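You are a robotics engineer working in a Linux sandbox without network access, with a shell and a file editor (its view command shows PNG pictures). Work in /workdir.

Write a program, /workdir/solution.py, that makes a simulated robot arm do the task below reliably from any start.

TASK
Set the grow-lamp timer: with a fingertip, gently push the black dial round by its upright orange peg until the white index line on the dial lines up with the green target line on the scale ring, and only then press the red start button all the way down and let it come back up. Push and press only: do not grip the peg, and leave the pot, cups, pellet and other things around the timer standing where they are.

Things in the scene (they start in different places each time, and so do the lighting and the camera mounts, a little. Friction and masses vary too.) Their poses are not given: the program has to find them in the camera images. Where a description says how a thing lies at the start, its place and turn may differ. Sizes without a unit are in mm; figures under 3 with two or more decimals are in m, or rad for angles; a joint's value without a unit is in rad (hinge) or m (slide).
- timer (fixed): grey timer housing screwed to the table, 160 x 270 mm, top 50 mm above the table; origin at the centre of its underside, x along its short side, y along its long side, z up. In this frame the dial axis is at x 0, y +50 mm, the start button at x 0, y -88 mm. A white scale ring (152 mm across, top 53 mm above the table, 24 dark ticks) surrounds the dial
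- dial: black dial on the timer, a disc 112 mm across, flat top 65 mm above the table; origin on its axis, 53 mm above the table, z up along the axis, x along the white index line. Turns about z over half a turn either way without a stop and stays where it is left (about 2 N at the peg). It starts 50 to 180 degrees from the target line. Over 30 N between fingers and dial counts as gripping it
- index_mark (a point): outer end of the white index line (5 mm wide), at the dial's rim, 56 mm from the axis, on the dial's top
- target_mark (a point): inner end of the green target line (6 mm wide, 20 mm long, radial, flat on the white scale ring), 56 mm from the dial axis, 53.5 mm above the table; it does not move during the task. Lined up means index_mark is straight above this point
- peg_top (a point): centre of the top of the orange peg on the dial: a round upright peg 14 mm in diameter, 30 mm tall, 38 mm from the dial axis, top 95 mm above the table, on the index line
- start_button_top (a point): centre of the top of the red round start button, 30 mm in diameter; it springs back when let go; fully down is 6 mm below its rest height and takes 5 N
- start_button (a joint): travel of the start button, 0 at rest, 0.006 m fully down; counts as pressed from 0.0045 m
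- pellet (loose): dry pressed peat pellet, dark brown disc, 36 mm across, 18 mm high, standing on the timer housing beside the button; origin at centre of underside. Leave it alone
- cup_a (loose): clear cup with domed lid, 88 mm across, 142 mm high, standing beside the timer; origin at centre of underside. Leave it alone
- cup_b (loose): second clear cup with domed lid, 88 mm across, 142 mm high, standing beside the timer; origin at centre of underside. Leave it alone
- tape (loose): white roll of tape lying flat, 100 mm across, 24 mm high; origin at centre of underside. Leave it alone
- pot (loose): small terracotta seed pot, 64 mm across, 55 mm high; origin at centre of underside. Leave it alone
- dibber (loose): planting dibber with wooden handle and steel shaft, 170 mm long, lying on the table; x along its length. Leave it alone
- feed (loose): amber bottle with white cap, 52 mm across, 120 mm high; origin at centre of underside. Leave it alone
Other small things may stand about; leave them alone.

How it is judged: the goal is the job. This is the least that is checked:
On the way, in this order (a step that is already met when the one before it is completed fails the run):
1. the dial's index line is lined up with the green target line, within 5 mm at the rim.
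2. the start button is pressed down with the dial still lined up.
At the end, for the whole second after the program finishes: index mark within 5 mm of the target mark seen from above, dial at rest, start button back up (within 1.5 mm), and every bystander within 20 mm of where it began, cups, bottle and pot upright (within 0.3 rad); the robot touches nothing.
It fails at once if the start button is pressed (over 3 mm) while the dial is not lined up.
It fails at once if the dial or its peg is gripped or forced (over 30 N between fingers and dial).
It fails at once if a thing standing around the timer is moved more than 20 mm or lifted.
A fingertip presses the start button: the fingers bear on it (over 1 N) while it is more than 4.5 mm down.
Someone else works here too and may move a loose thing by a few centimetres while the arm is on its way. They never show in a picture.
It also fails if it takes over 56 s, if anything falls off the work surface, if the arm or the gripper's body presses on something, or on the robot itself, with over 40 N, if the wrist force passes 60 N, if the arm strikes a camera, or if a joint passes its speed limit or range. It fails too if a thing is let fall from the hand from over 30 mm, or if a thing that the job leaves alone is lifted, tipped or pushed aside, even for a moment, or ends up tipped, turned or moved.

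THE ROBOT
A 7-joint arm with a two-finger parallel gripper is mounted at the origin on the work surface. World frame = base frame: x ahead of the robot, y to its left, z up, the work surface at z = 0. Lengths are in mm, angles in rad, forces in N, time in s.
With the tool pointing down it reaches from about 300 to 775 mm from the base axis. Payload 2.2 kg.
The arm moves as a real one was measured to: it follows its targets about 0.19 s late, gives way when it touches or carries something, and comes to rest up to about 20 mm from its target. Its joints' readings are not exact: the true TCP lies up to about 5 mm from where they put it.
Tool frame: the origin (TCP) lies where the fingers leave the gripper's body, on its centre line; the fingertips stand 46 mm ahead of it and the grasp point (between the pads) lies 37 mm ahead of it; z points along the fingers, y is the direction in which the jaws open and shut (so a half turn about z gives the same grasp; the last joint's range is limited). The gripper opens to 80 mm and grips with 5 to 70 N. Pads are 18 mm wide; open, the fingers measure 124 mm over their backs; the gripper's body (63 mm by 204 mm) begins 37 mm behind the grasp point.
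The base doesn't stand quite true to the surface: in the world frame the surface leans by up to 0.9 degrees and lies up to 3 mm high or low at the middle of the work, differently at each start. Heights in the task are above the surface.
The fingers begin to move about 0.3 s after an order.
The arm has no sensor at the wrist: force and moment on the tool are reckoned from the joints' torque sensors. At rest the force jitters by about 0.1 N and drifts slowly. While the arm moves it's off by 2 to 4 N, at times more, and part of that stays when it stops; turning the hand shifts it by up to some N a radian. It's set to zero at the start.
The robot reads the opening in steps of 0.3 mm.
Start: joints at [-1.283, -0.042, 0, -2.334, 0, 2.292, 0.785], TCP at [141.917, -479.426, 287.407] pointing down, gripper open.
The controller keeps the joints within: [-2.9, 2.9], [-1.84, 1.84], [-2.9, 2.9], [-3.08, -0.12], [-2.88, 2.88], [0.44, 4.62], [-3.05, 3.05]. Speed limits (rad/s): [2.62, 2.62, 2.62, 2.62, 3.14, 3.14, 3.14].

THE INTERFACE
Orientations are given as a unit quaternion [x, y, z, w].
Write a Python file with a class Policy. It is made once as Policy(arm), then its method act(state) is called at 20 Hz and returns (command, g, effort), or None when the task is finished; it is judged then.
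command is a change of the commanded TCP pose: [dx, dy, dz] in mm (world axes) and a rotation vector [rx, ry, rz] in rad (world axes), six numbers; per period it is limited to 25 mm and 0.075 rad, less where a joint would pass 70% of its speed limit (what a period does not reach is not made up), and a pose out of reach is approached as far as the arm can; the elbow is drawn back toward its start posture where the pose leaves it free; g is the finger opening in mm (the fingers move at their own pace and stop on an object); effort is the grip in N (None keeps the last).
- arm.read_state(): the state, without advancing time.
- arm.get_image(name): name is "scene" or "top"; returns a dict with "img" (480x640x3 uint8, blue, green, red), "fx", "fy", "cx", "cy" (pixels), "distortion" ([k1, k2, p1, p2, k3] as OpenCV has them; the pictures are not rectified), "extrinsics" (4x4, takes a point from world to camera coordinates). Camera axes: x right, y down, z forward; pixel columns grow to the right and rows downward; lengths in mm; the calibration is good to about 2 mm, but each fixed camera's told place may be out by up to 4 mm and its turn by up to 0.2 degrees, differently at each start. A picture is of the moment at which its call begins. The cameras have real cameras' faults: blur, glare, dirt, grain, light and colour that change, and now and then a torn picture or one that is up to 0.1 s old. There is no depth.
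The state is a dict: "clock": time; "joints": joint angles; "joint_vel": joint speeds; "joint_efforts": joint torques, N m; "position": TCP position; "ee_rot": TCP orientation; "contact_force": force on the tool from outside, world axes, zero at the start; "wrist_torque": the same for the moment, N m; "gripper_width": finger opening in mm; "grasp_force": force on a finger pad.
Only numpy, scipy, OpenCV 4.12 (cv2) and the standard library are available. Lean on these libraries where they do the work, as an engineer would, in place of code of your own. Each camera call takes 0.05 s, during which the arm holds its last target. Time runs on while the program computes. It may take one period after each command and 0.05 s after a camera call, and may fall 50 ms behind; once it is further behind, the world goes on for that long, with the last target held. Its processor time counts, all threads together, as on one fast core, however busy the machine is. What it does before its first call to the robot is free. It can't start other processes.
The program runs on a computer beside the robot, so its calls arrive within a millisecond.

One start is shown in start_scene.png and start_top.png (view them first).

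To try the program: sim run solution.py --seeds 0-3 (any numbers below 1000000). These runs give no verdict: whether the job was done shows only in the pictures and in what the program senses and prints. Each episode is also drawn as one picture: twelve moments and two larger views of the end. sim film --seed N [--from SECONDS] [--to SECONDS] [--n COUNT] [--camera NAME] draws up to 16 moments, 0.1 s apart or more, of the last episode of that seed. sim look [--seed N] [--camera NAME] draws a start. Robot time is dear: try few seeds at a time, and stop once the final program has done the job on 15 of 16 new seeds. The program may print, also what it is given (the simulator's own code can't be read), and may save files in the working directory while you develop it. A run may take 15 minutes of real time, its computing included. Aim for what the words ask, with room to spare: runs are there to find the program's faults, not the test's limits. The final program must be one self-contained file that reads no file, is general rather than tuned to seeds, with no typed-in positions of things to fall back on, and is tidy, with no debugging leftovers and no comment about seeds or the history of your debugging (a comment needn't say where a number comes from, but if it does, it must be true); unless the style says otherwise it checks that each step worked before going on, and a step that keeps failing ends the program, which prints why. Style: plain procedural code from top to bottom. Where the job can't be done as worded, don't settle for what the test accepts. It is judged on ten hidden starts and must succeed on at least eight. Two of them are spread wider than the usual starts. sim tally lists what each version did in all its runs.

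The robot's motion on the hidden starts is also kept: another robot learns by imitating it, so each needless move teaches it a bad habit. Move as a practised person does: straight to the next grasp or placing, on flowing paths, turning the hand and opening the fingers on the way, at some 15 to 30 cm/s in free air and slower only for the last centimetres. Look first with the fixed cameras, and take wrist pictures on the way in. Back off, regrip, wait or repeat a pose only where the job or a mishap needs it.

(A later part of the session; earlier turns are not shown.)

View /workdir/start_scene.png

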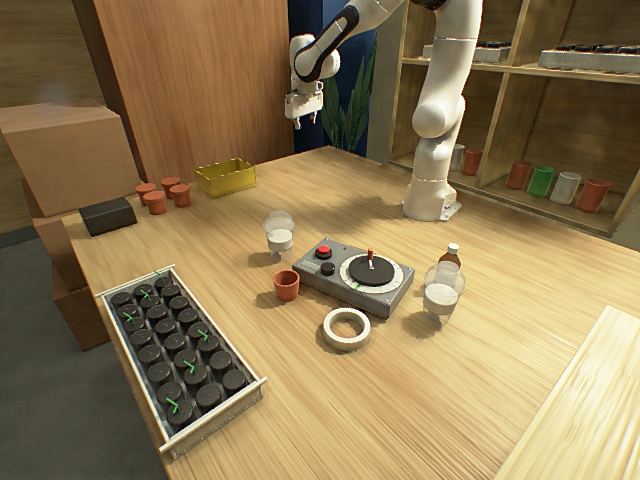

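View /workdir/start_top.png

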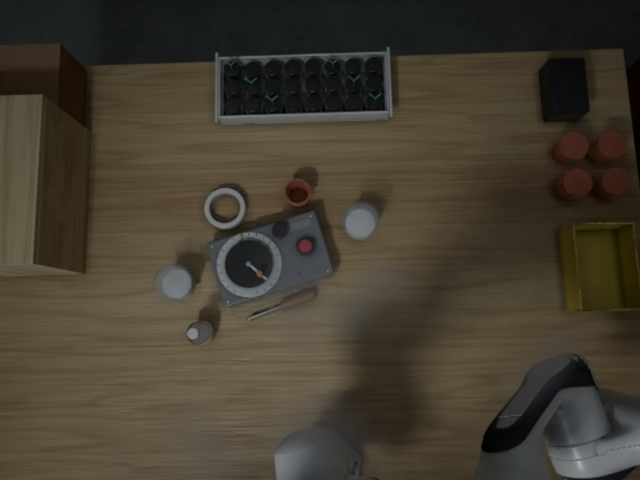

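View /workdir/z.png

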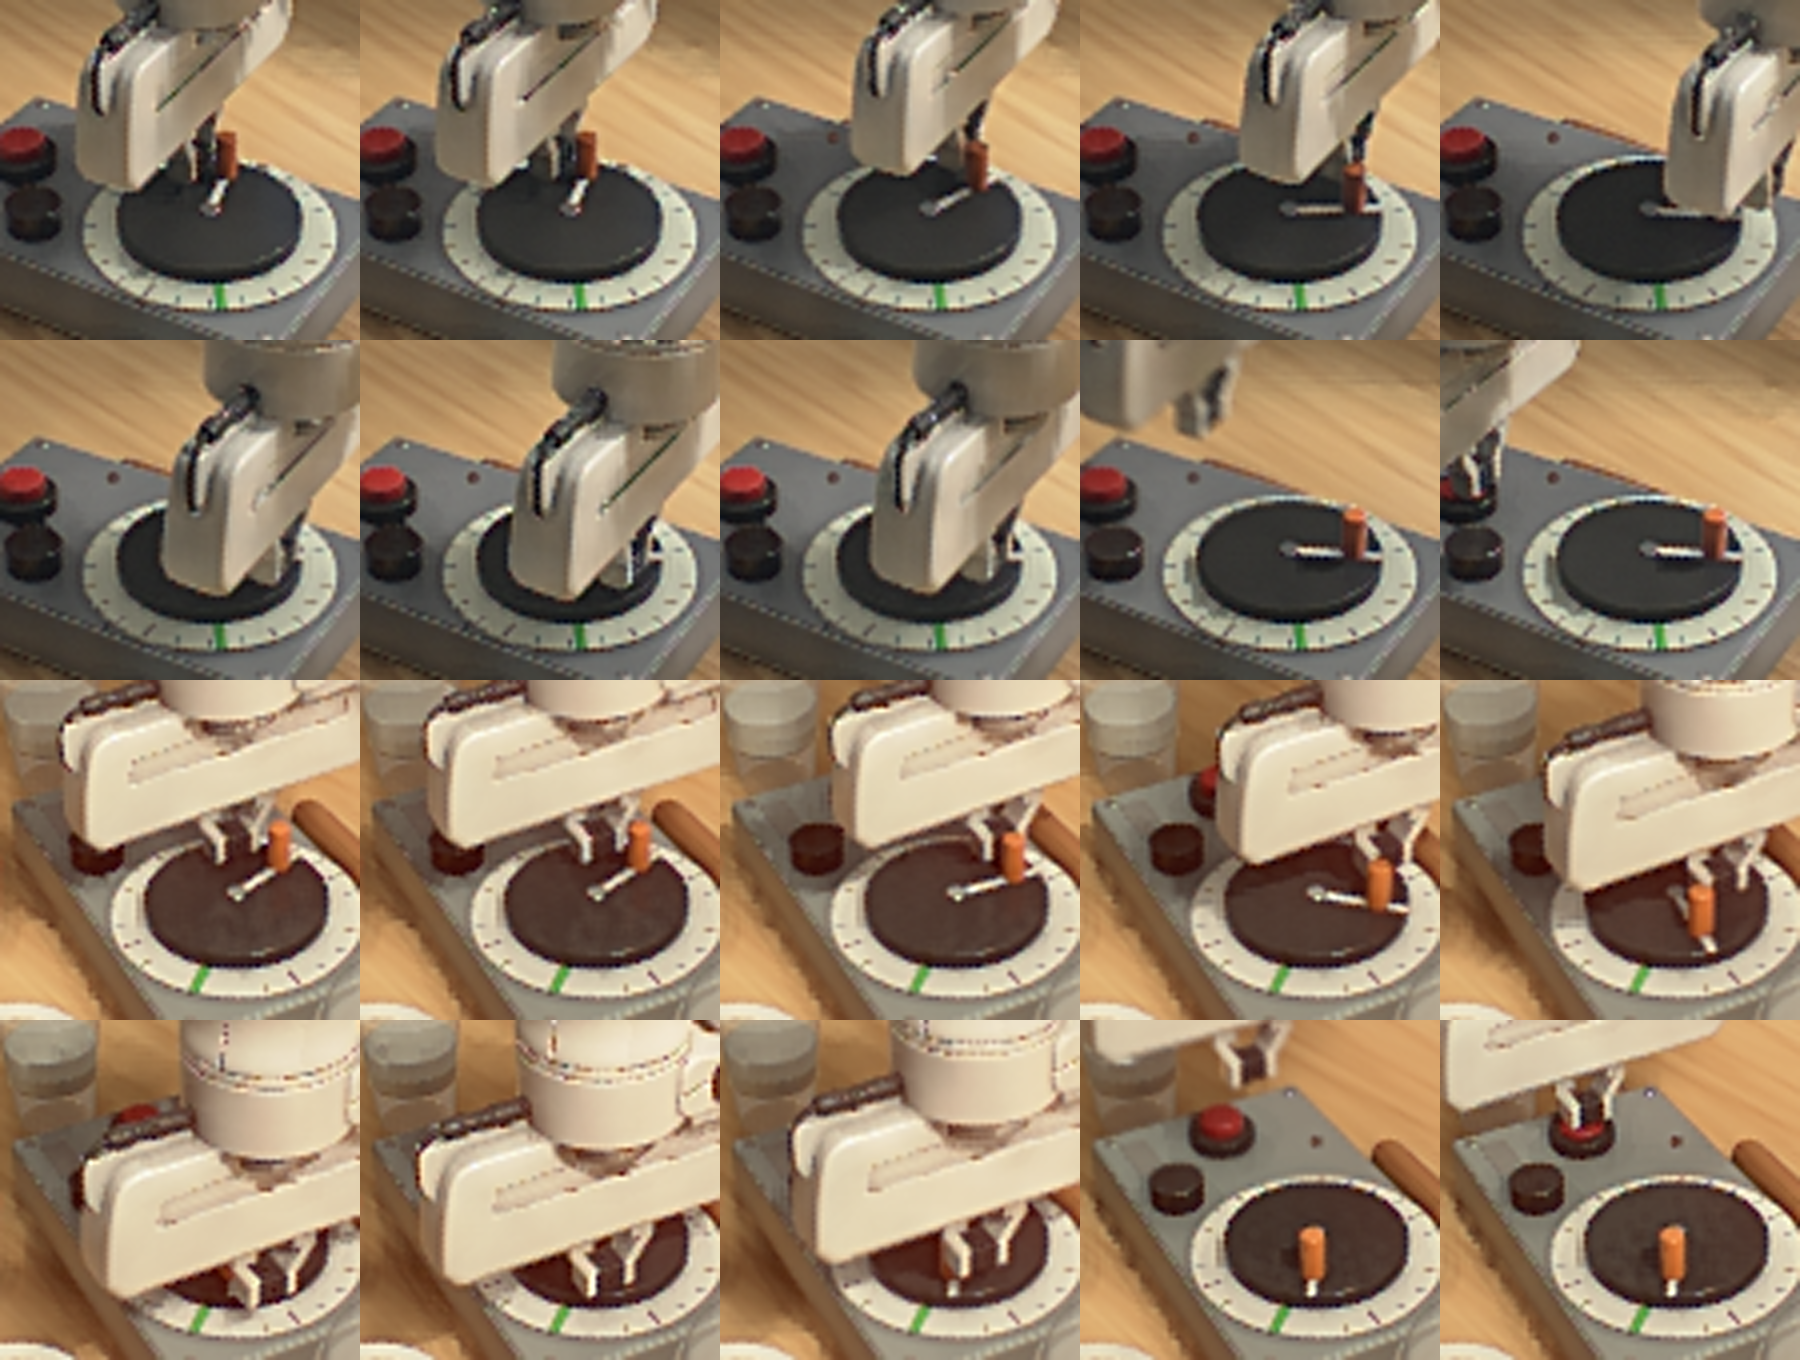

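```bash
cd /workdir; cat > kin.py <<'E'
import numpy as np
from scipy.spatial.transform import Rotation
DH=[(0,333,0),(0,0,-np.pi/2),(0,316,np.pi/2),(82.5,0,np.pi/2),(-82.5,384,-np.pi/2),(0,0,np.pi/2),(88,0,np.pi/2)]
def fk(q,L=173):
    T=np.eye(4);ax=[];org=[]
    for (a,d,al),t in zip(DH,q):
        ca,sa,c,s=np.cos(al),np.sin(al),np.cos(t),np.sin(t)
        T=T@np.array([[c,-s,0,a],[s*ca,c*ca,-sa,-d*sa],[s*sa,c*sa,ca,d*ca],[0,0,0,1]])
        ax.append(T[:3,2]);org.append(T[:3,3])
    p=T[:3,3]+L*T[:3,2]; ax=np.array(ax)
    R=Rotation.from_matrix(T[:3,:3])*Rotation.from_euler('z',-np.pi/4)
    return p,R,np.vstack([np.cross(ax,p-np.array(org)).T,ax.T])
E
cat > id1.py <<'E'
import pickle,glob
from kin import *
np.set_printoptions(suppress=True,linewidth=200,precision=3)
Q0=np.array([-1.283,-0.042,0,-2.334,0,2.292,0.785])
for f in ['data/run_5694.pkl']:
    L=pickle.load(open(f,'rb'))['log']
    for l in L[::60]:
        p,R,J=fk(l['joints']); print(p-l['position'],(R*Rotation.from_quat(l['ee_rot']).inv()).as_rotvec())
    q=Q0.copy()
    for k,l in enumerate(L):
        for it in range(10):
            p,R,J=fk(q); e=np.r_[l['cmd']-p,(Rotation.from_quat(l['crot'])*R.inv()).as_rotvec()]
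            Ji=np.linalg.pinv(J); q=q+Ji@e+.3*(np.eye(7)-Ji@J)@(l['joints']-q)
        if k%2==0: print('%.2f'%l['clock'],l['tag'][:2],(1000*(q-l['joints'])).round().astype(int),(1000*l['joint_vel']).round().astype(int),l['joints'][[2,4]])
E
python3 id1.py
```

```text
[-0. -0.  0.] [ 0. -0.  0.]
[-0. -0. -0.] [0. 0. 0.]
[-0. -0.  0.] [0. 0. 0.]
[ 0. -0.  0.] [-0. -0.  0.]
[ 0. -0.  0.] [0. 0. 0.]
0.18 go [ 0 -3  0 -4  0  5  1] [1 1 0 0 0 1 0] [ 0. -0.]
0.28 go [  3  -8   3 -11   0   6   7] [0 0 0 0 0 0 0] [ 0. -0.]
0.38 go [  9 -20  10 -25   1   9  21] [-1  0  0 -3  1  0  0] [0. 0.]
0.48 go [ 16 -37  19 -43   2  12  43] [ 18   1   1 -25   0   0   1] [ 0. -0.]
0.58 go [ 24 -59  31 -64   4  14  73] [ 45  -4  41 -57  -1   1  36] [0.002 0.   ]
0.68 go [ 32 -84  43 -86   9  16 101] [  85  -59   93 -118   -2    1  195] [0.009 0.   ]
0.78 go [  37 -106   52 -102   15   17  123] [ 130 -147  141 -191    0    4  328] [ 0.02 -0.  ]
0.88 go [  42 -120   61 -113   25   17  140] [ 168 -233  182 -253    0    1  437] [ 0.036 -0.   ]
0.98 go [  47 -127   69 -118   35   16  155] [ 198 -295  214 -297   50    0  512] [0.056 0.002]
1.08 go [  52 -130   77 -118   44   15  170] [ 225 -333  244 -323   90    0  581] [0.079 0.009]
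1.18 go [  57 -127   85 -114   53   13  185] [ 254 -344  273 -331  122    0  646] [0.104 0.02 ]
1.28 go [  63 -121   94 -106   61   12  199] [ 286 -340  302 -324  154    0  714] [0.133 0.034]
1.38 go [  68 -110  102  -94   68   11  212] [ 319 -319  329 -303  181    0  780] [0.164 0.051]
1.48 go [ 71 -95 109 -78  72  11 222] [ 353 -285  353 -264  200    0  842] [0.198 0.07 ]
1.58 go [ 72 -75 115 -59  73  13 231] [ 379 -236  373 -212  212    2  896] [0.235 0.091]
1.68 go [ 70 -51 119 -38  71  17 238] [ 397 -174  387 -149  206   -1  943] [0.273 0.112]
1.78 go [ 66 -24 122 -17  64  24 242] [403 -98 392 -77 182   0 979] [0.312 0.131]
1.88 go [ 59   4 124   3  52  33 245] [ 399   -8  392   -4  142   33 1003] [0.351 0.147]
1.98 go [ 50  37 123  26  36  40 246] [ 379   -1  388    0   93   76 1012] [0.39  0.159]
2.08 go [ 40  78 120  54  15  45 248] [ 365   43  377    3   27  136 1016] [0.428 0.166]
2.18 go [ 32 119 112  83 -14  46 249] [ 339  164  364   86   -1  154 1003] [0.465 0.166]
2.28 go [ 27 153 100 105 -52  47 252] [305 304 335 193  -1 162 957] [0.5   0.166]
2.38 go [ 30 177  80 118 -93  47 255] [ 280  426  278  280 -193  159  968] [0.531 0.158]
2.48 go [  42  192   53  126 -118   45  249] [ 275  521  205  332 -352  160  972] [0.555 0.13 ]
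2.58 go [  58  198   26  129 -130   42  235] [ 291  584  121  360 -444  154  934] [0.572 0.09 ]
2.68 go [  72  197    3  129 -133   37  216] [ 324  616   30  373 -489  143  869] [0.579 0.043]
2.78 go [  81  189  -16  126 -128   34  192] [ 319  622   -1  379 -486  128  787] [ 0.58  -0.006]
2.88 go [  84  177  -30  120 -120   32  167] [ 342  604  -49  369 -454  114  693] [ 0.578 -0.053]
2.98 go [  82  163  -39  111 -109   32  142] [ 401  564 -164  347 -395  104  568] [ 0.567 -0.096]
3.08 go [ 77 148 -43 100 -98  34 121] [ 413  515 -231  317 -324  106  443] [ 0.547 -0.132]
3.18 go [ 71 132 -44  88 -87  37 104] [ 399  466 -261  277 -259  115  338] [ 0.522 -0.161]
3.28 go [ 64 117 -44  76 -77  40  90] [ 377  415 -273  235 -200  127  256] [ 0.495 -0.184]
3.38 go [ 57 103 -42  65 -68  42  79] [ 346  366 -271  194 -147  139  191] [ 0.468 -0.201]
3.48 go [ 51  90 -40  55 -60  43  69] [ 316  319 -262  154 -105  146  138] [ 0.441 -0.214]
3.58 go [ 44  77 -38  46 -54  44  61] [ 283  273 -249  118  -69  150   94] [ 0.416 -0.222]
3.68 go [ 39  66 -35  38 -47  43  54] [ 251  232 -235   85  -39  150   56] [ 0.392 -0.228]
3.78 go [ 34  55 -32  31 -41  41  48] [ 222  193 -217   58  -12  144   24] [ 0.369 -0.23 ]
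3.88 go [ 29  45 -29  26 -36  38  42] [ 193  156 -198   37    1  133    3] [ 0.348 -0.231]
3.98 go [ 25  35 -24  21 -29  33  37] [ 167  121 -178   19    0  117    0] [ 0.329 -0.231]
4.08 go [ 20  24 -19  18 -22  27  32] [ 145   85 -157    7    1   94    0] [ 0.312 -0.231]
4.18 wa [ 14  14 -12  15 -13  20  26] [ 125   49 -136    0    0   65    1] [ 0.298 -0.231]
4.28 wa [10  7 -6 12 -6 16 20] [ 109   12 -114   -1    0   32    0] [ 0.285 -0.231]
4.38 wa [ 6  3 -2  9  1 14 16] [ 97   0 -95   1   0  17   1] [ 0.275 -0.231]
4.48 wa [ 2 -1  2  6  6 12 12] [ 92   0 -87   1  33  13  -1] [ 0.266 -0.23 ]
4.58 wa [-1 -5  5  4  9 11  7] [ 94   1 -84   1  59  11  -1] [ 0.257 -0.225]
4.73 pu [ -4 -12   7  -1  10   9  -1] [ 91   0 -79   1  67   7   0] [ 0.245 -0.215]
4.88 pu [ -7 -20  10  -8  11   8  -7] [ 64  -2 -54   0  54   4   0] [ 0.235 -0.207]
5.03 pu [ -8 -28  12 -16  12   9 -10] [ 57 -14 -46   0  51   0   0] [ 0.228 -0.2  ]
5.18 pu [ -8 -35  13 -28  13  12 -11] [ 61 -25 -43   0  51   0   0] [ 0.221 -0.193]
5.33 pu [ -7 -42  14 -42  13  16 -11] [ 68 -31 -39 -11  53   2   1] [ 0.215 -0.186]
5.48 pu [ -6 -47  15 -51  13  22  -8] [ 73 -51 -42 -58  42   4   2] [ 0.21  -0.179]
5.63 pu [ -2 -48  17 -56  14  26  -3] [ 63 -59 -45 -72  41  12   0] [ 0.202 -0.174]
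5.78 pu [  4 -46  18 -54  13  27   5] [ 81 -69 -29 -96  50  21   1] [ 0.197 -0.168]
5.93 pu [  9 -40  16 -46  12  26  15] [101 -59 -31 -82  46  28   0] [ 0.192 -0.161]
6.08 pu [ 13 -34  14 -36  11  23  25] [108 -36 -33 -48  43  21   0] [ 0.188 -0.155]
6.23 pu [ 18 -28  12 -27   9  19  35] [109 -12 -35 -11  38   3  -1] [ 0.183 -0.149]
6.38 pu [ 23 -21  11 -17   9  15  45] [112  -3 -36   1  24   4  39] [ 0.178 -0.145]
6.53 pu [ 25 -12  11  -2   9   7  47] [108   0 -46   0   8  25  68] [ 0.172 -0.143]
6.68 pu [29  1 13 18 10 -4 47] [ 97   0 -51  22   5  -2  60] [ 0.164 -0.142]
6.83 pu [ 31  17  14  41  12 -14  47] [105   3 -55  36   6  -1  63] [ 0.156 -0.142]
6.98 pu [ 33  32  16  63  13 -26  44] [ 96  60 -60  94   2  -1  51] [ 0.148 -0.141]
7.13 pu [ 33  41  17  78  15 -39  42] [ 86  76 -55 137   1 -21  42] [ 0.14  -0.141]
7.28 pu [ 33  48  19  88  17 -41  39] [  75   83  -59  163    4 -103   24] [ 0.131 -0.14 ]
7.43 pu [ 33  55  22  96  19 -37  36] [  62   83  -58  164    8 -119    6] [ 0.123 -0.139]
7.58 pu [ 33  62  24 103  21 -31  34] [  52   78  -57  157    9 -124   -1] [ 0.115 -0.138]
7.73 pu [ 32  68  24 110  22 -25  31] [  65   76  -67  146    4 -163    0] [ 0.108 -0.136]
7.88 pu [ 31  75  27 117  24 -17  28] [  36   65  -46  134    9 -130   -1] [ 0.1   -0.135]
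8.03 pu [ 20  69  17 109  18 -22  19] [221 179   0 279 114 -45  -6] [ 0.1   -0.121]
8.18 pu [ -3  47   5  74  16 -26   4] [125 188   1 284  46  -1   6] [ 0.1  -0.11]
8.33 pu [-12  26   2  46  16 -27  -4] [ -1 113 -25 137  17  -1   0] [ 0.099 -0.106]
8.48 pu [-14  12   5  30  16 -26 -11] [  1  47 -46  49  17   0   0] [ 0.093 -0.104]
8.63 pu [-16   5   8  21  17 -24 -17] [  0  -1 -33  -1  17   0   0] [ 0.087 -0.102]
8.73 wa [-17   2  10  16  17 -23 -20] [  1   0 -24   0  13   0   0] [ 0.084 -0.1  ]
8.83 wa [-17  -2  11  11  17 -21 -23] [  0   0 -23   0  21   0   0] [ 0.082 -0.099]
8.93 wa [-18  -5  11   6  17 -19 -26] [  1  -1 -23   0  20   0   0] [ 0.08  -0.097]
9.03 wa [-19  -9  12   1  16 -18 -29] [ -1  -1 -22   0  20   0   0] [ 0.077 -0.095]
9.13 wa [-20 -13  13  -4  16 -16 -32] [  0   0 -22   1  23   0 -16] [ 0.075 -0.093]
9.23 wa [-20 -16  13 -10  15 -14 -33] [  0   0 -23   0  28   1 -32] [ 0.073 -0.09 ]
9.33 wa [-20 -20  13 -15  15 -12 -33] [  0  -1 -24  -2  27   0 -38] [ 0.071 -0.087]
9.43 wa [-20 -24  13 -21  15 -10 -32] [  0   1 -24  -4  27   1 -39] [ 0.068 -0.085]
9.53 wa [-19 -28  13 -26  15  -9 -32] [ -1  -1 -23 -12  24   1 -38] [ 0.066 -0.082]
9.63 wa [-19 -32  13 -29  15  -7 -32] [  0   0 -22 -18  24   1 -37] [ 0.064 -0.08 ]
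9.73 wa [-18 -36  13 -32  14  -6 -31] [  0  -1 -21 -17  22   0 -36] [ 0.062 -0.078]
9.98 ov [-18 -47  11 -46  12  -3 -29] [-1  1  0  0  6 -1 -8] [ 0.061 -0.072]
10.08 ov [-18 -56  11 -56  12  -2 -28] [  1  -8  -1  -7  21   1 -24] [ 0.061 -0.071]
10.18 ov [-17 -67  10 -66  12  -4 -27] [  2 -23   0 -23  25   1 -20] [ 0.061 -0.069]
10.33 ov [-17 -89  10 -78  13 -13 -28] [  9 -78  -1 -77  19  -1  -7] [ 0.061 -0.065]
10.43 ov [ -21 -105    9  -84   15  -23  -33] [  10 -107   -1 -105   21   -2   -9] [ 0.061 -0.064]
10.53 ov [ -28 -120    6  -90   18  -34  -45] [  16 -158    0 -126   46   -2  -33] [ 0.061 -0.06 ]
10.68 ov [ -51 -141   -6 -106   21  -44  -77] [  31 -173   -7 -120   86   -6  -93] [ 0.06  -0.052]
10.78 ov [ -73 -155  -17 -123   28  -43 -113] [   2 -256  -83 -174   15  -69  -98] [ 0.058 -0.048]
10.88 ov [ -89 -148  -24 -131   39  -24 -146] [-139 -443 -213 -320   42 -152 -333] [ 0.04  -0.047]
11.03 ov [ -90 -108  -26 -119   43    5 -159] [-340 -414 -156 -365   63  -35 -484] [ 0.013 -0.038]
11.13 ov [ -93  -80  -27 -109   44   23 -169] [-296 -294 -125 -323   55    2 -462] [-0.    -0.033]
11.23 ov [ -85  -49  -21  -89   42   41 -153] [-357 -212 -178 -327   73    0 -587] [-0.016 -0.026]
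11.38 ov [ -54   -8   -2  -55   37   63 -102] [-326  -48 -118 -208   46   98 -449] [-0.039 -0.017]
11.48 ov [-36  13   9 -36  34  69 -73] [-190   -3  -47 -155   33  146 -269] [-0.047 -0.013]
11.58 ov [-23  33  15 -16  31  67 -50] [-118   24  -14 -145   28  188 -166] [-0.05 -0.01]
11.73 ov [-15  46  19   6  28  58 -33] [  1 128   2 -32   6 161 -14] [-0.05  -0.007]
11.83 ov [-13  42  20  12  28  48 -30] [  0 142   0   0  -1 152   0] [-0.05  -0.007]
11.93 wa [-11  34  21  17  27  34 -27] [ -1 148  15   1  -1 144   0] [-0.049 -0.007]
12.03 wa [-10  26  20  22  27  22 -24] [  0 108  24   0  -1  96  -1] [-0.047 -0.007]
12.13 wa [-10  22  19  27  26  14 -21] [ 0 61 24 10  0 44  0] [-0.045 -0.007]
12.23 wa [ -9  21  18  30  25  10 -19] [ 0 34 21 34  1  4  0] [-0.043 -0.007]
12.33 wa [ -9  22  17  31  24   8 -17] [ 0 25 17 44 -1 -1  0] [-0.041 -0.007]
12.53 pr [-10  21  16  25  24   9 -16] [-1 27 11 44  2  0  0] [-0.038 -0.007]
12.63 pr [-10  23  16  22  24  14 -16] [-1 23  5 26  0  0  0] [-0.037 -0.007]
12.73 pr [-11  25  16  21  24  18 -16] [ 0 27  2 12  0  1  0] [-0.037 -0.007]
12.83 pr [-11  27  16  20  24  22 -16] [ 0 37  3  8  0 13  1] [-0.037 -0.007]
12.93 pr [-11  27  16  20  24  23 -16] [ 0 46  2  5  0 35 -1] [-0.036 -0.007]
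13.03 pr [-12  27  16  20  24  24 -16] [ 0 51  4  6  1 41  0] [-0.036 -0.007]
13.13 pr [-12  27  16  20  24  24 -16] [ 0 51  3  7  0 41  0] [-0.036 -0.007]
13.23 pr [-12  27  16  20  24  23 -16] [ 1 50  2  6  0 42  0] [-0.035 -0.007]
13.33 pr [-13  27  16  20  24  23 -16] [ 0 48  2  7  0 40 -1] [-0.035 -0.007]
13.43 pr [-13  27  17  20  24  23 -16] [-1 37 -1  5  0 29  0] [-0.035 -0.007]
13.53 pr [-13  29  17  21  24  25 -16] [ 0 15  1  0  0 18  0] [-0.035 -0.007]
13.63 pr [-14  33  17  22  24  27 -16] [ 0 16  0  0  0 18  1] [-0.035 -0.007]
13.73 pr [-14  35  17  23  24  29 -16] [ 0 22  1  1  0 28  1] [-0.035 -0.007]
13.83 pr [-14  38  18  23  24  30 -16] [ 0 27  1  0  0 34  0] [-0.035 -0.007]
13.93 pr [-15  40  18  24  24  31 -16] [-1 26  0 -1  0 33 -1] [-0.035 -0.007]
14.03 pr [-15  42  18  25  24  32 -16] [ 0 12  1  0  0 27  0] [-0.035 -0.007]
14.13 pr [-15  47  19  26  24  35 -16] [ 0  3  0  0 -1  0 -1] [-0.035 -0.007]
14.23 pr [-15  52  19  27  24  39 -16] [ 0  1  0  0 -1  0  1] [-0.035 -0.007]
14.33 pr [-16  57  19  28  24  43 -16] [ 0  1 -1  0  0  1 -1] [-0.035 -0.007]
14.43 pr [-16  62  19  29  24  47 -16] [ 0  1  0 -1  0  2  0] [-0.035 -0.007]
14.53 pr [-16  67  20  30  24  51 -16] [ 1  0  0 -1  0  2 -1] [-0.035 -0.007]
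14.63 pr [-16  69  20  31  24  52 -16] [1 2 1 0 0 2 0] [-0.035 -0.007]
14.73 pr [-16  69  20  31  24  52 -16] [ 0  1 -1  0  1 -1  0] [-0.035 -0.007]
14.83 pr [-16  69  20  31  24  52 -16] [-1  1 -1  0  0 -1  0] [-0.035 -0.007]
14.93 pr [-16  69  20  31  24  52 -16] [1 0 0 0 0 1 2] [-0.035 -0.007]
15.03 pr [-16  69  20  31  24  52 -16] [-1  0 -1 -1  0  0  0] [-0.035 -0.007]
15.13 pr [-16  69  20  31  24  52 -16] [-1  1 -1  0 -1  0 -1] [-0.035 -0.007]
15.28 pr [-16  67  20  30  24  51 -16] [ 0  1  0 -1  0  1  1] [-0.035 -0.007]
15.38 pr [-16  56  19  28  24  43 -16] [-1  1  0  0  0  0  1] [-0.035 -0.007]
15.48 pr [-14  34  18  24  24  25 -16] [0 0 0 0 1 0 0] [-0.035 -0.007]
15.58 pr [-13   2  16  18  23  -3 -16] [ 0 -5 -1 -1  0 -2  0] [-0.035 -0.007]
15.68 pr [-10 -35  13  14  23 -36 -15] [-1 -4  0  0  1 -2  0] [-0.035 -0.007]
15.78 pr [ -8 -69  11  12  22 -70 -15] [  0 -60   2  -1   0  -1   0] [-0.035 -0.007]
15.88 pr [ -7 -88   9  10  21 -92 -14] [   0 -159    7   44   -2 -126   -2] [-0.034 -0.007]
15.98 pr [ -7 -88   7   4  20 -93 -13] [   1 -240    9   68    1 -267    0] [-0.033 -0.007]
16.08 pr [ -6 -70   7  -1  20 -74 -13] [   0 -284    4   31    0 -286   -1] [-0.033 -0.007]
16.18 pr [ -7 -44   7  -2  20 -50 -13] [  -1 -245    0    1    0 -222   -1] [-0.033 -0.007]
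16.28 pr [ -7 -25   7  -2  20 -32 -13] [   1 -141   -1   -1   -1 -122    1] [-0.033 -0.007]
16.38 pr [ -7 -16   7  -2  20 -25 -13] [  0 -35  -1   0   0 -36   0] [-0.033 -0.007]
16.48 pr [ -7 -15   7  -2  20 -23 -13] [  0  -2  -1   1   0 -18   0] [-0.032 -0.007]
```

```bash
cd /workdir; cat > id2.py <<'E'
import pickle,glob,sys
from kin import *
from scipy.optimize import least_squares
np.set_printoptions(suppress=True,linewidth=200,precision=3)
Q0=np.array([-1.283,-0.042,0,-2.334,0,2.292,0.785])
def ikstep(q,pos,rot,k,mask):
    p,R,J=fk(q); q=q+(np.eye(7)-np.linalg.pinv(J)@J)@((Q0-q)*mask)*k
    for it in range(2):
        p,R,J=fk(q); q=q+np.linalg.pinv(J)@np.r_[pos-p,(rot*R.inv()).as_rotvec()]
    return q
def qcmds(L,k,mask):
    q=Q0.copy();out=[]
    for l in L:
        q=ikstep(q,l['cmd'],Rotation.from_quat(l['crot']),k,mask); out.append(q)
    return np.array(out)
def simq(t,Qc,x,q0):
    D,T1=x[:2];T2=x[2:9];d=x[9:16]/1000;off=x[16:23]/1000
    dt=.01; ts=np.arange(t[0],t[-1]+.02,dt)
    tt=np.c_[t,t+.0499].ravel()+D; 
    U=np.array([np.interp(ts,tt,np.c_[np.r_[Qc[0,j],Qc[:-1,j]],Qc[:,j]].ravel()) for j in range(7)]).T
    f=Qc[0].copy();q=q0.copy();o=[]
    for u in U:
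        o.append(q);f=f+(u-f)*(1-np.exp(-dt/T1));e=f-q-off
        q=q+(e-np.clip(e,-d,d))*(1-np.exp(-dt/T2))
    o=np.array(o)
    return np.array([np.interp(t,ts,o[:,j]) for j in range(7)]).T
if __name__=='__main__':
  for f in sys.argv[1:]:
    L=pickle.load(open(f,'rb'))['log']
    t=np.array([l['clock'] for l in L]);Q=np.array([l['joints'] for l in L])
    w=np.array([np.linalg.norm(l['contact_force'])<4.5 and l['tag']!='press' for l in L])
    for mask in (np.ones(7),np.array([0,0,1,0,0,0,0.])):
      for k in (.025,.05,.1):
        Qc=qcmds(L,k,mask)
        x0=np.r_[.02,.05,[.1]*7,[15]*7,[0]*7]
        r=least_squares(lambda x:((simq(t,Qc,x,Q[0])-Q)[w]*1000).ravel(),x0,loss='soft_l1',f_scale=2,max_nfev=15,x_scale=np.r_[[.01]*9,[2]*14],bounds=(np.r_[-.03,[.002]*8,[0]*7,[-30]*7],100))
        print(mask,k,'rms',np.sqrt((r.fun.reshape(-1,7)**2).mean(0)).round(1),r.x[:9],r.x[9:].round(1))
E
OMP_NUM_THREADS=1 python3 id2.py data/run_5694.pkl & OMP_NUM_THREADS=1 python3 id2.py data/run_5210.pkl >o2; wait; cat o2
```

```text
[1. 1. 1. 1. 1. 1. 1.] 0.025 rms [89.1  9.2 58.8 12.2 37.   8.9 20.6] [-0.03   0.002  0.002  0.317  0.081  0.275  0.501  0.113  0.118] [  0.   13.7  20.7  17.6   0.   22.3  37.8 -30.   -3.4 100.    2.1 -30.   -8.1  50.3]
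[1. 1. 1. 1. 1. 1. 1.] 0.05 rms [87.9  7.3 65.5  9.6 33.7  6.1 24.3] [-0.029  0.071  0.03   0.234  0.201  0.213  0.274  0.079  0.095] [ 38.2  14.1  27.8  16.6  19.3  21.7  32.  -30.   -8.   67.    1.8 -15.7  -5.5  16.8]
[1. 1. 1. 1. 1. 1. 1.] 0.1 rms [107.1  10.2  78.1  10.1  50.7   5.9  36.4] [-0.01   0.042  0.404  0.228  0.406  0.229  0.229  0.082  0.113] [  9.   15.5  45.9  14.2   9.4  23.3  27.6 -28.7  -9.5  67.    0.9   6.3  -3.1   8.8]
[0. 0. 1. 0. 0. 0. 0.] 0.025 rms [115.7   8.3 100.1   8.5  78.   10.5  33.2] [0.01  0.045 0.082 0.186 0.089 0.191 0.187 0.097 0.099] [ 11.7  23.5  10.7  19.4  13.1  17.6  13.4 -10.5   1.3  30.7   4.2  -7.2  -5.1  32.3]
[0. 0. 1. 0. 0. 0. 0.] 0.05 rms [20.4  9.5 31.5  7.7 11.4  5.3  8. ] [0.034 0.064 0.151 0.158 0.094 0.167 0.095 0.094 0.106] [14.7 14.8 13.4 16.7 14.1 17.3 15.3 -0.9 -5.  -1.3  1.   4.3 -1.7 -4.6]
[0. 0. 1. 0. 0. 0. 0.] 0.1 rms [ 65.8  13.5 102.4   8.   64.4   5.3  37.1] [0.091 0.003 0.509 0.134 0.014 0.161 0.139 0.071 0.142] [ 15.2  18.9  30.4  16.   26.8  23.3  17.9  48.8 -13.5 -29.6  -0.8  35.1  -0.8 -27. ]
[1. 1. 1. 1. 1. 1. 1.] 0.025 rms [155.5   9.3  94.2   8.2  82.5   8.7  29. ] [-0.03   0.002  0.002  0.279  0.002  0.251  0.73   0.155  0.02 ] [  0.   22.5   0.   25.8   2.   24.6  32.5 -30.    2.5 100.    1.2 -30.  -17.6  86. ]
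[1. 1. 1. 1. 1. 1. 1.] 0.05 rms [134.7   8.5  85.3   7.2  67.4   6.5  25.9] [-0.016  0.02   0.01   0.245  0.12   0.227  0.447  0.127  0.022] [  0.   23.1   0.3  25.   16.6  24.6  37.5 -30.   -2.4  99.2   1.  -29.1 -14.6  60. ]
[1. 1. 1. 1. 1. 1. 1.] 0.1 rms [132.1   9.   96.3   6.5  59.9   6.5  29.8] [-0.021  0.08   0.081  0.193  0.222  0.197  0.028  0.091  0.051] [  0.9  23.8   4.5  24.4  71.3  27.2   0.  -29.5  -4.7  91.9   1.2 -28.9 -14.   55.9]
[0. 0. 1. 0. 0. 0. 0.] 0.025 rms [83.5  7.6 39.2  6.  42.4  6.7 14. ] [0.018 0.004 0.101 0.217 0.002 0.211 0.209 0.136 0.037] [  0.   21.4   0.   24.6   0.   21.5  43.8 -30.   -2.5  99.9   0.6 -30.  -14.4  44.8]
[0. 0. 1. 0. 0. 0. 0.] 0.05 rms [18.9  5.4 22.1  4.3 11.   4.5  4.4] [0.117 0.003 0.076 0.122 0.067 0.119 0.096 0.057 0.085] [ 15.4  19.6   5.9  22.9   8.8  20.8  22.1   2.9 -10.1  -7.8  -0.1  19.4  -8.9 -12.6]
[0. 0. 1. 0. 0. 0. 0.] 0.1 rms [67.6 10.  85.1  4.9 50.9  5.4 31.4] [0.077 0.04  0.428 0.117 0.012 0.121 0.063 0.048 0.166] [ 21.3  21.   41.8  23.3   7.5  23.1   8.6  66.  -12.8 -28.5  -0.3  62.7  -6.3 -27.4]
```

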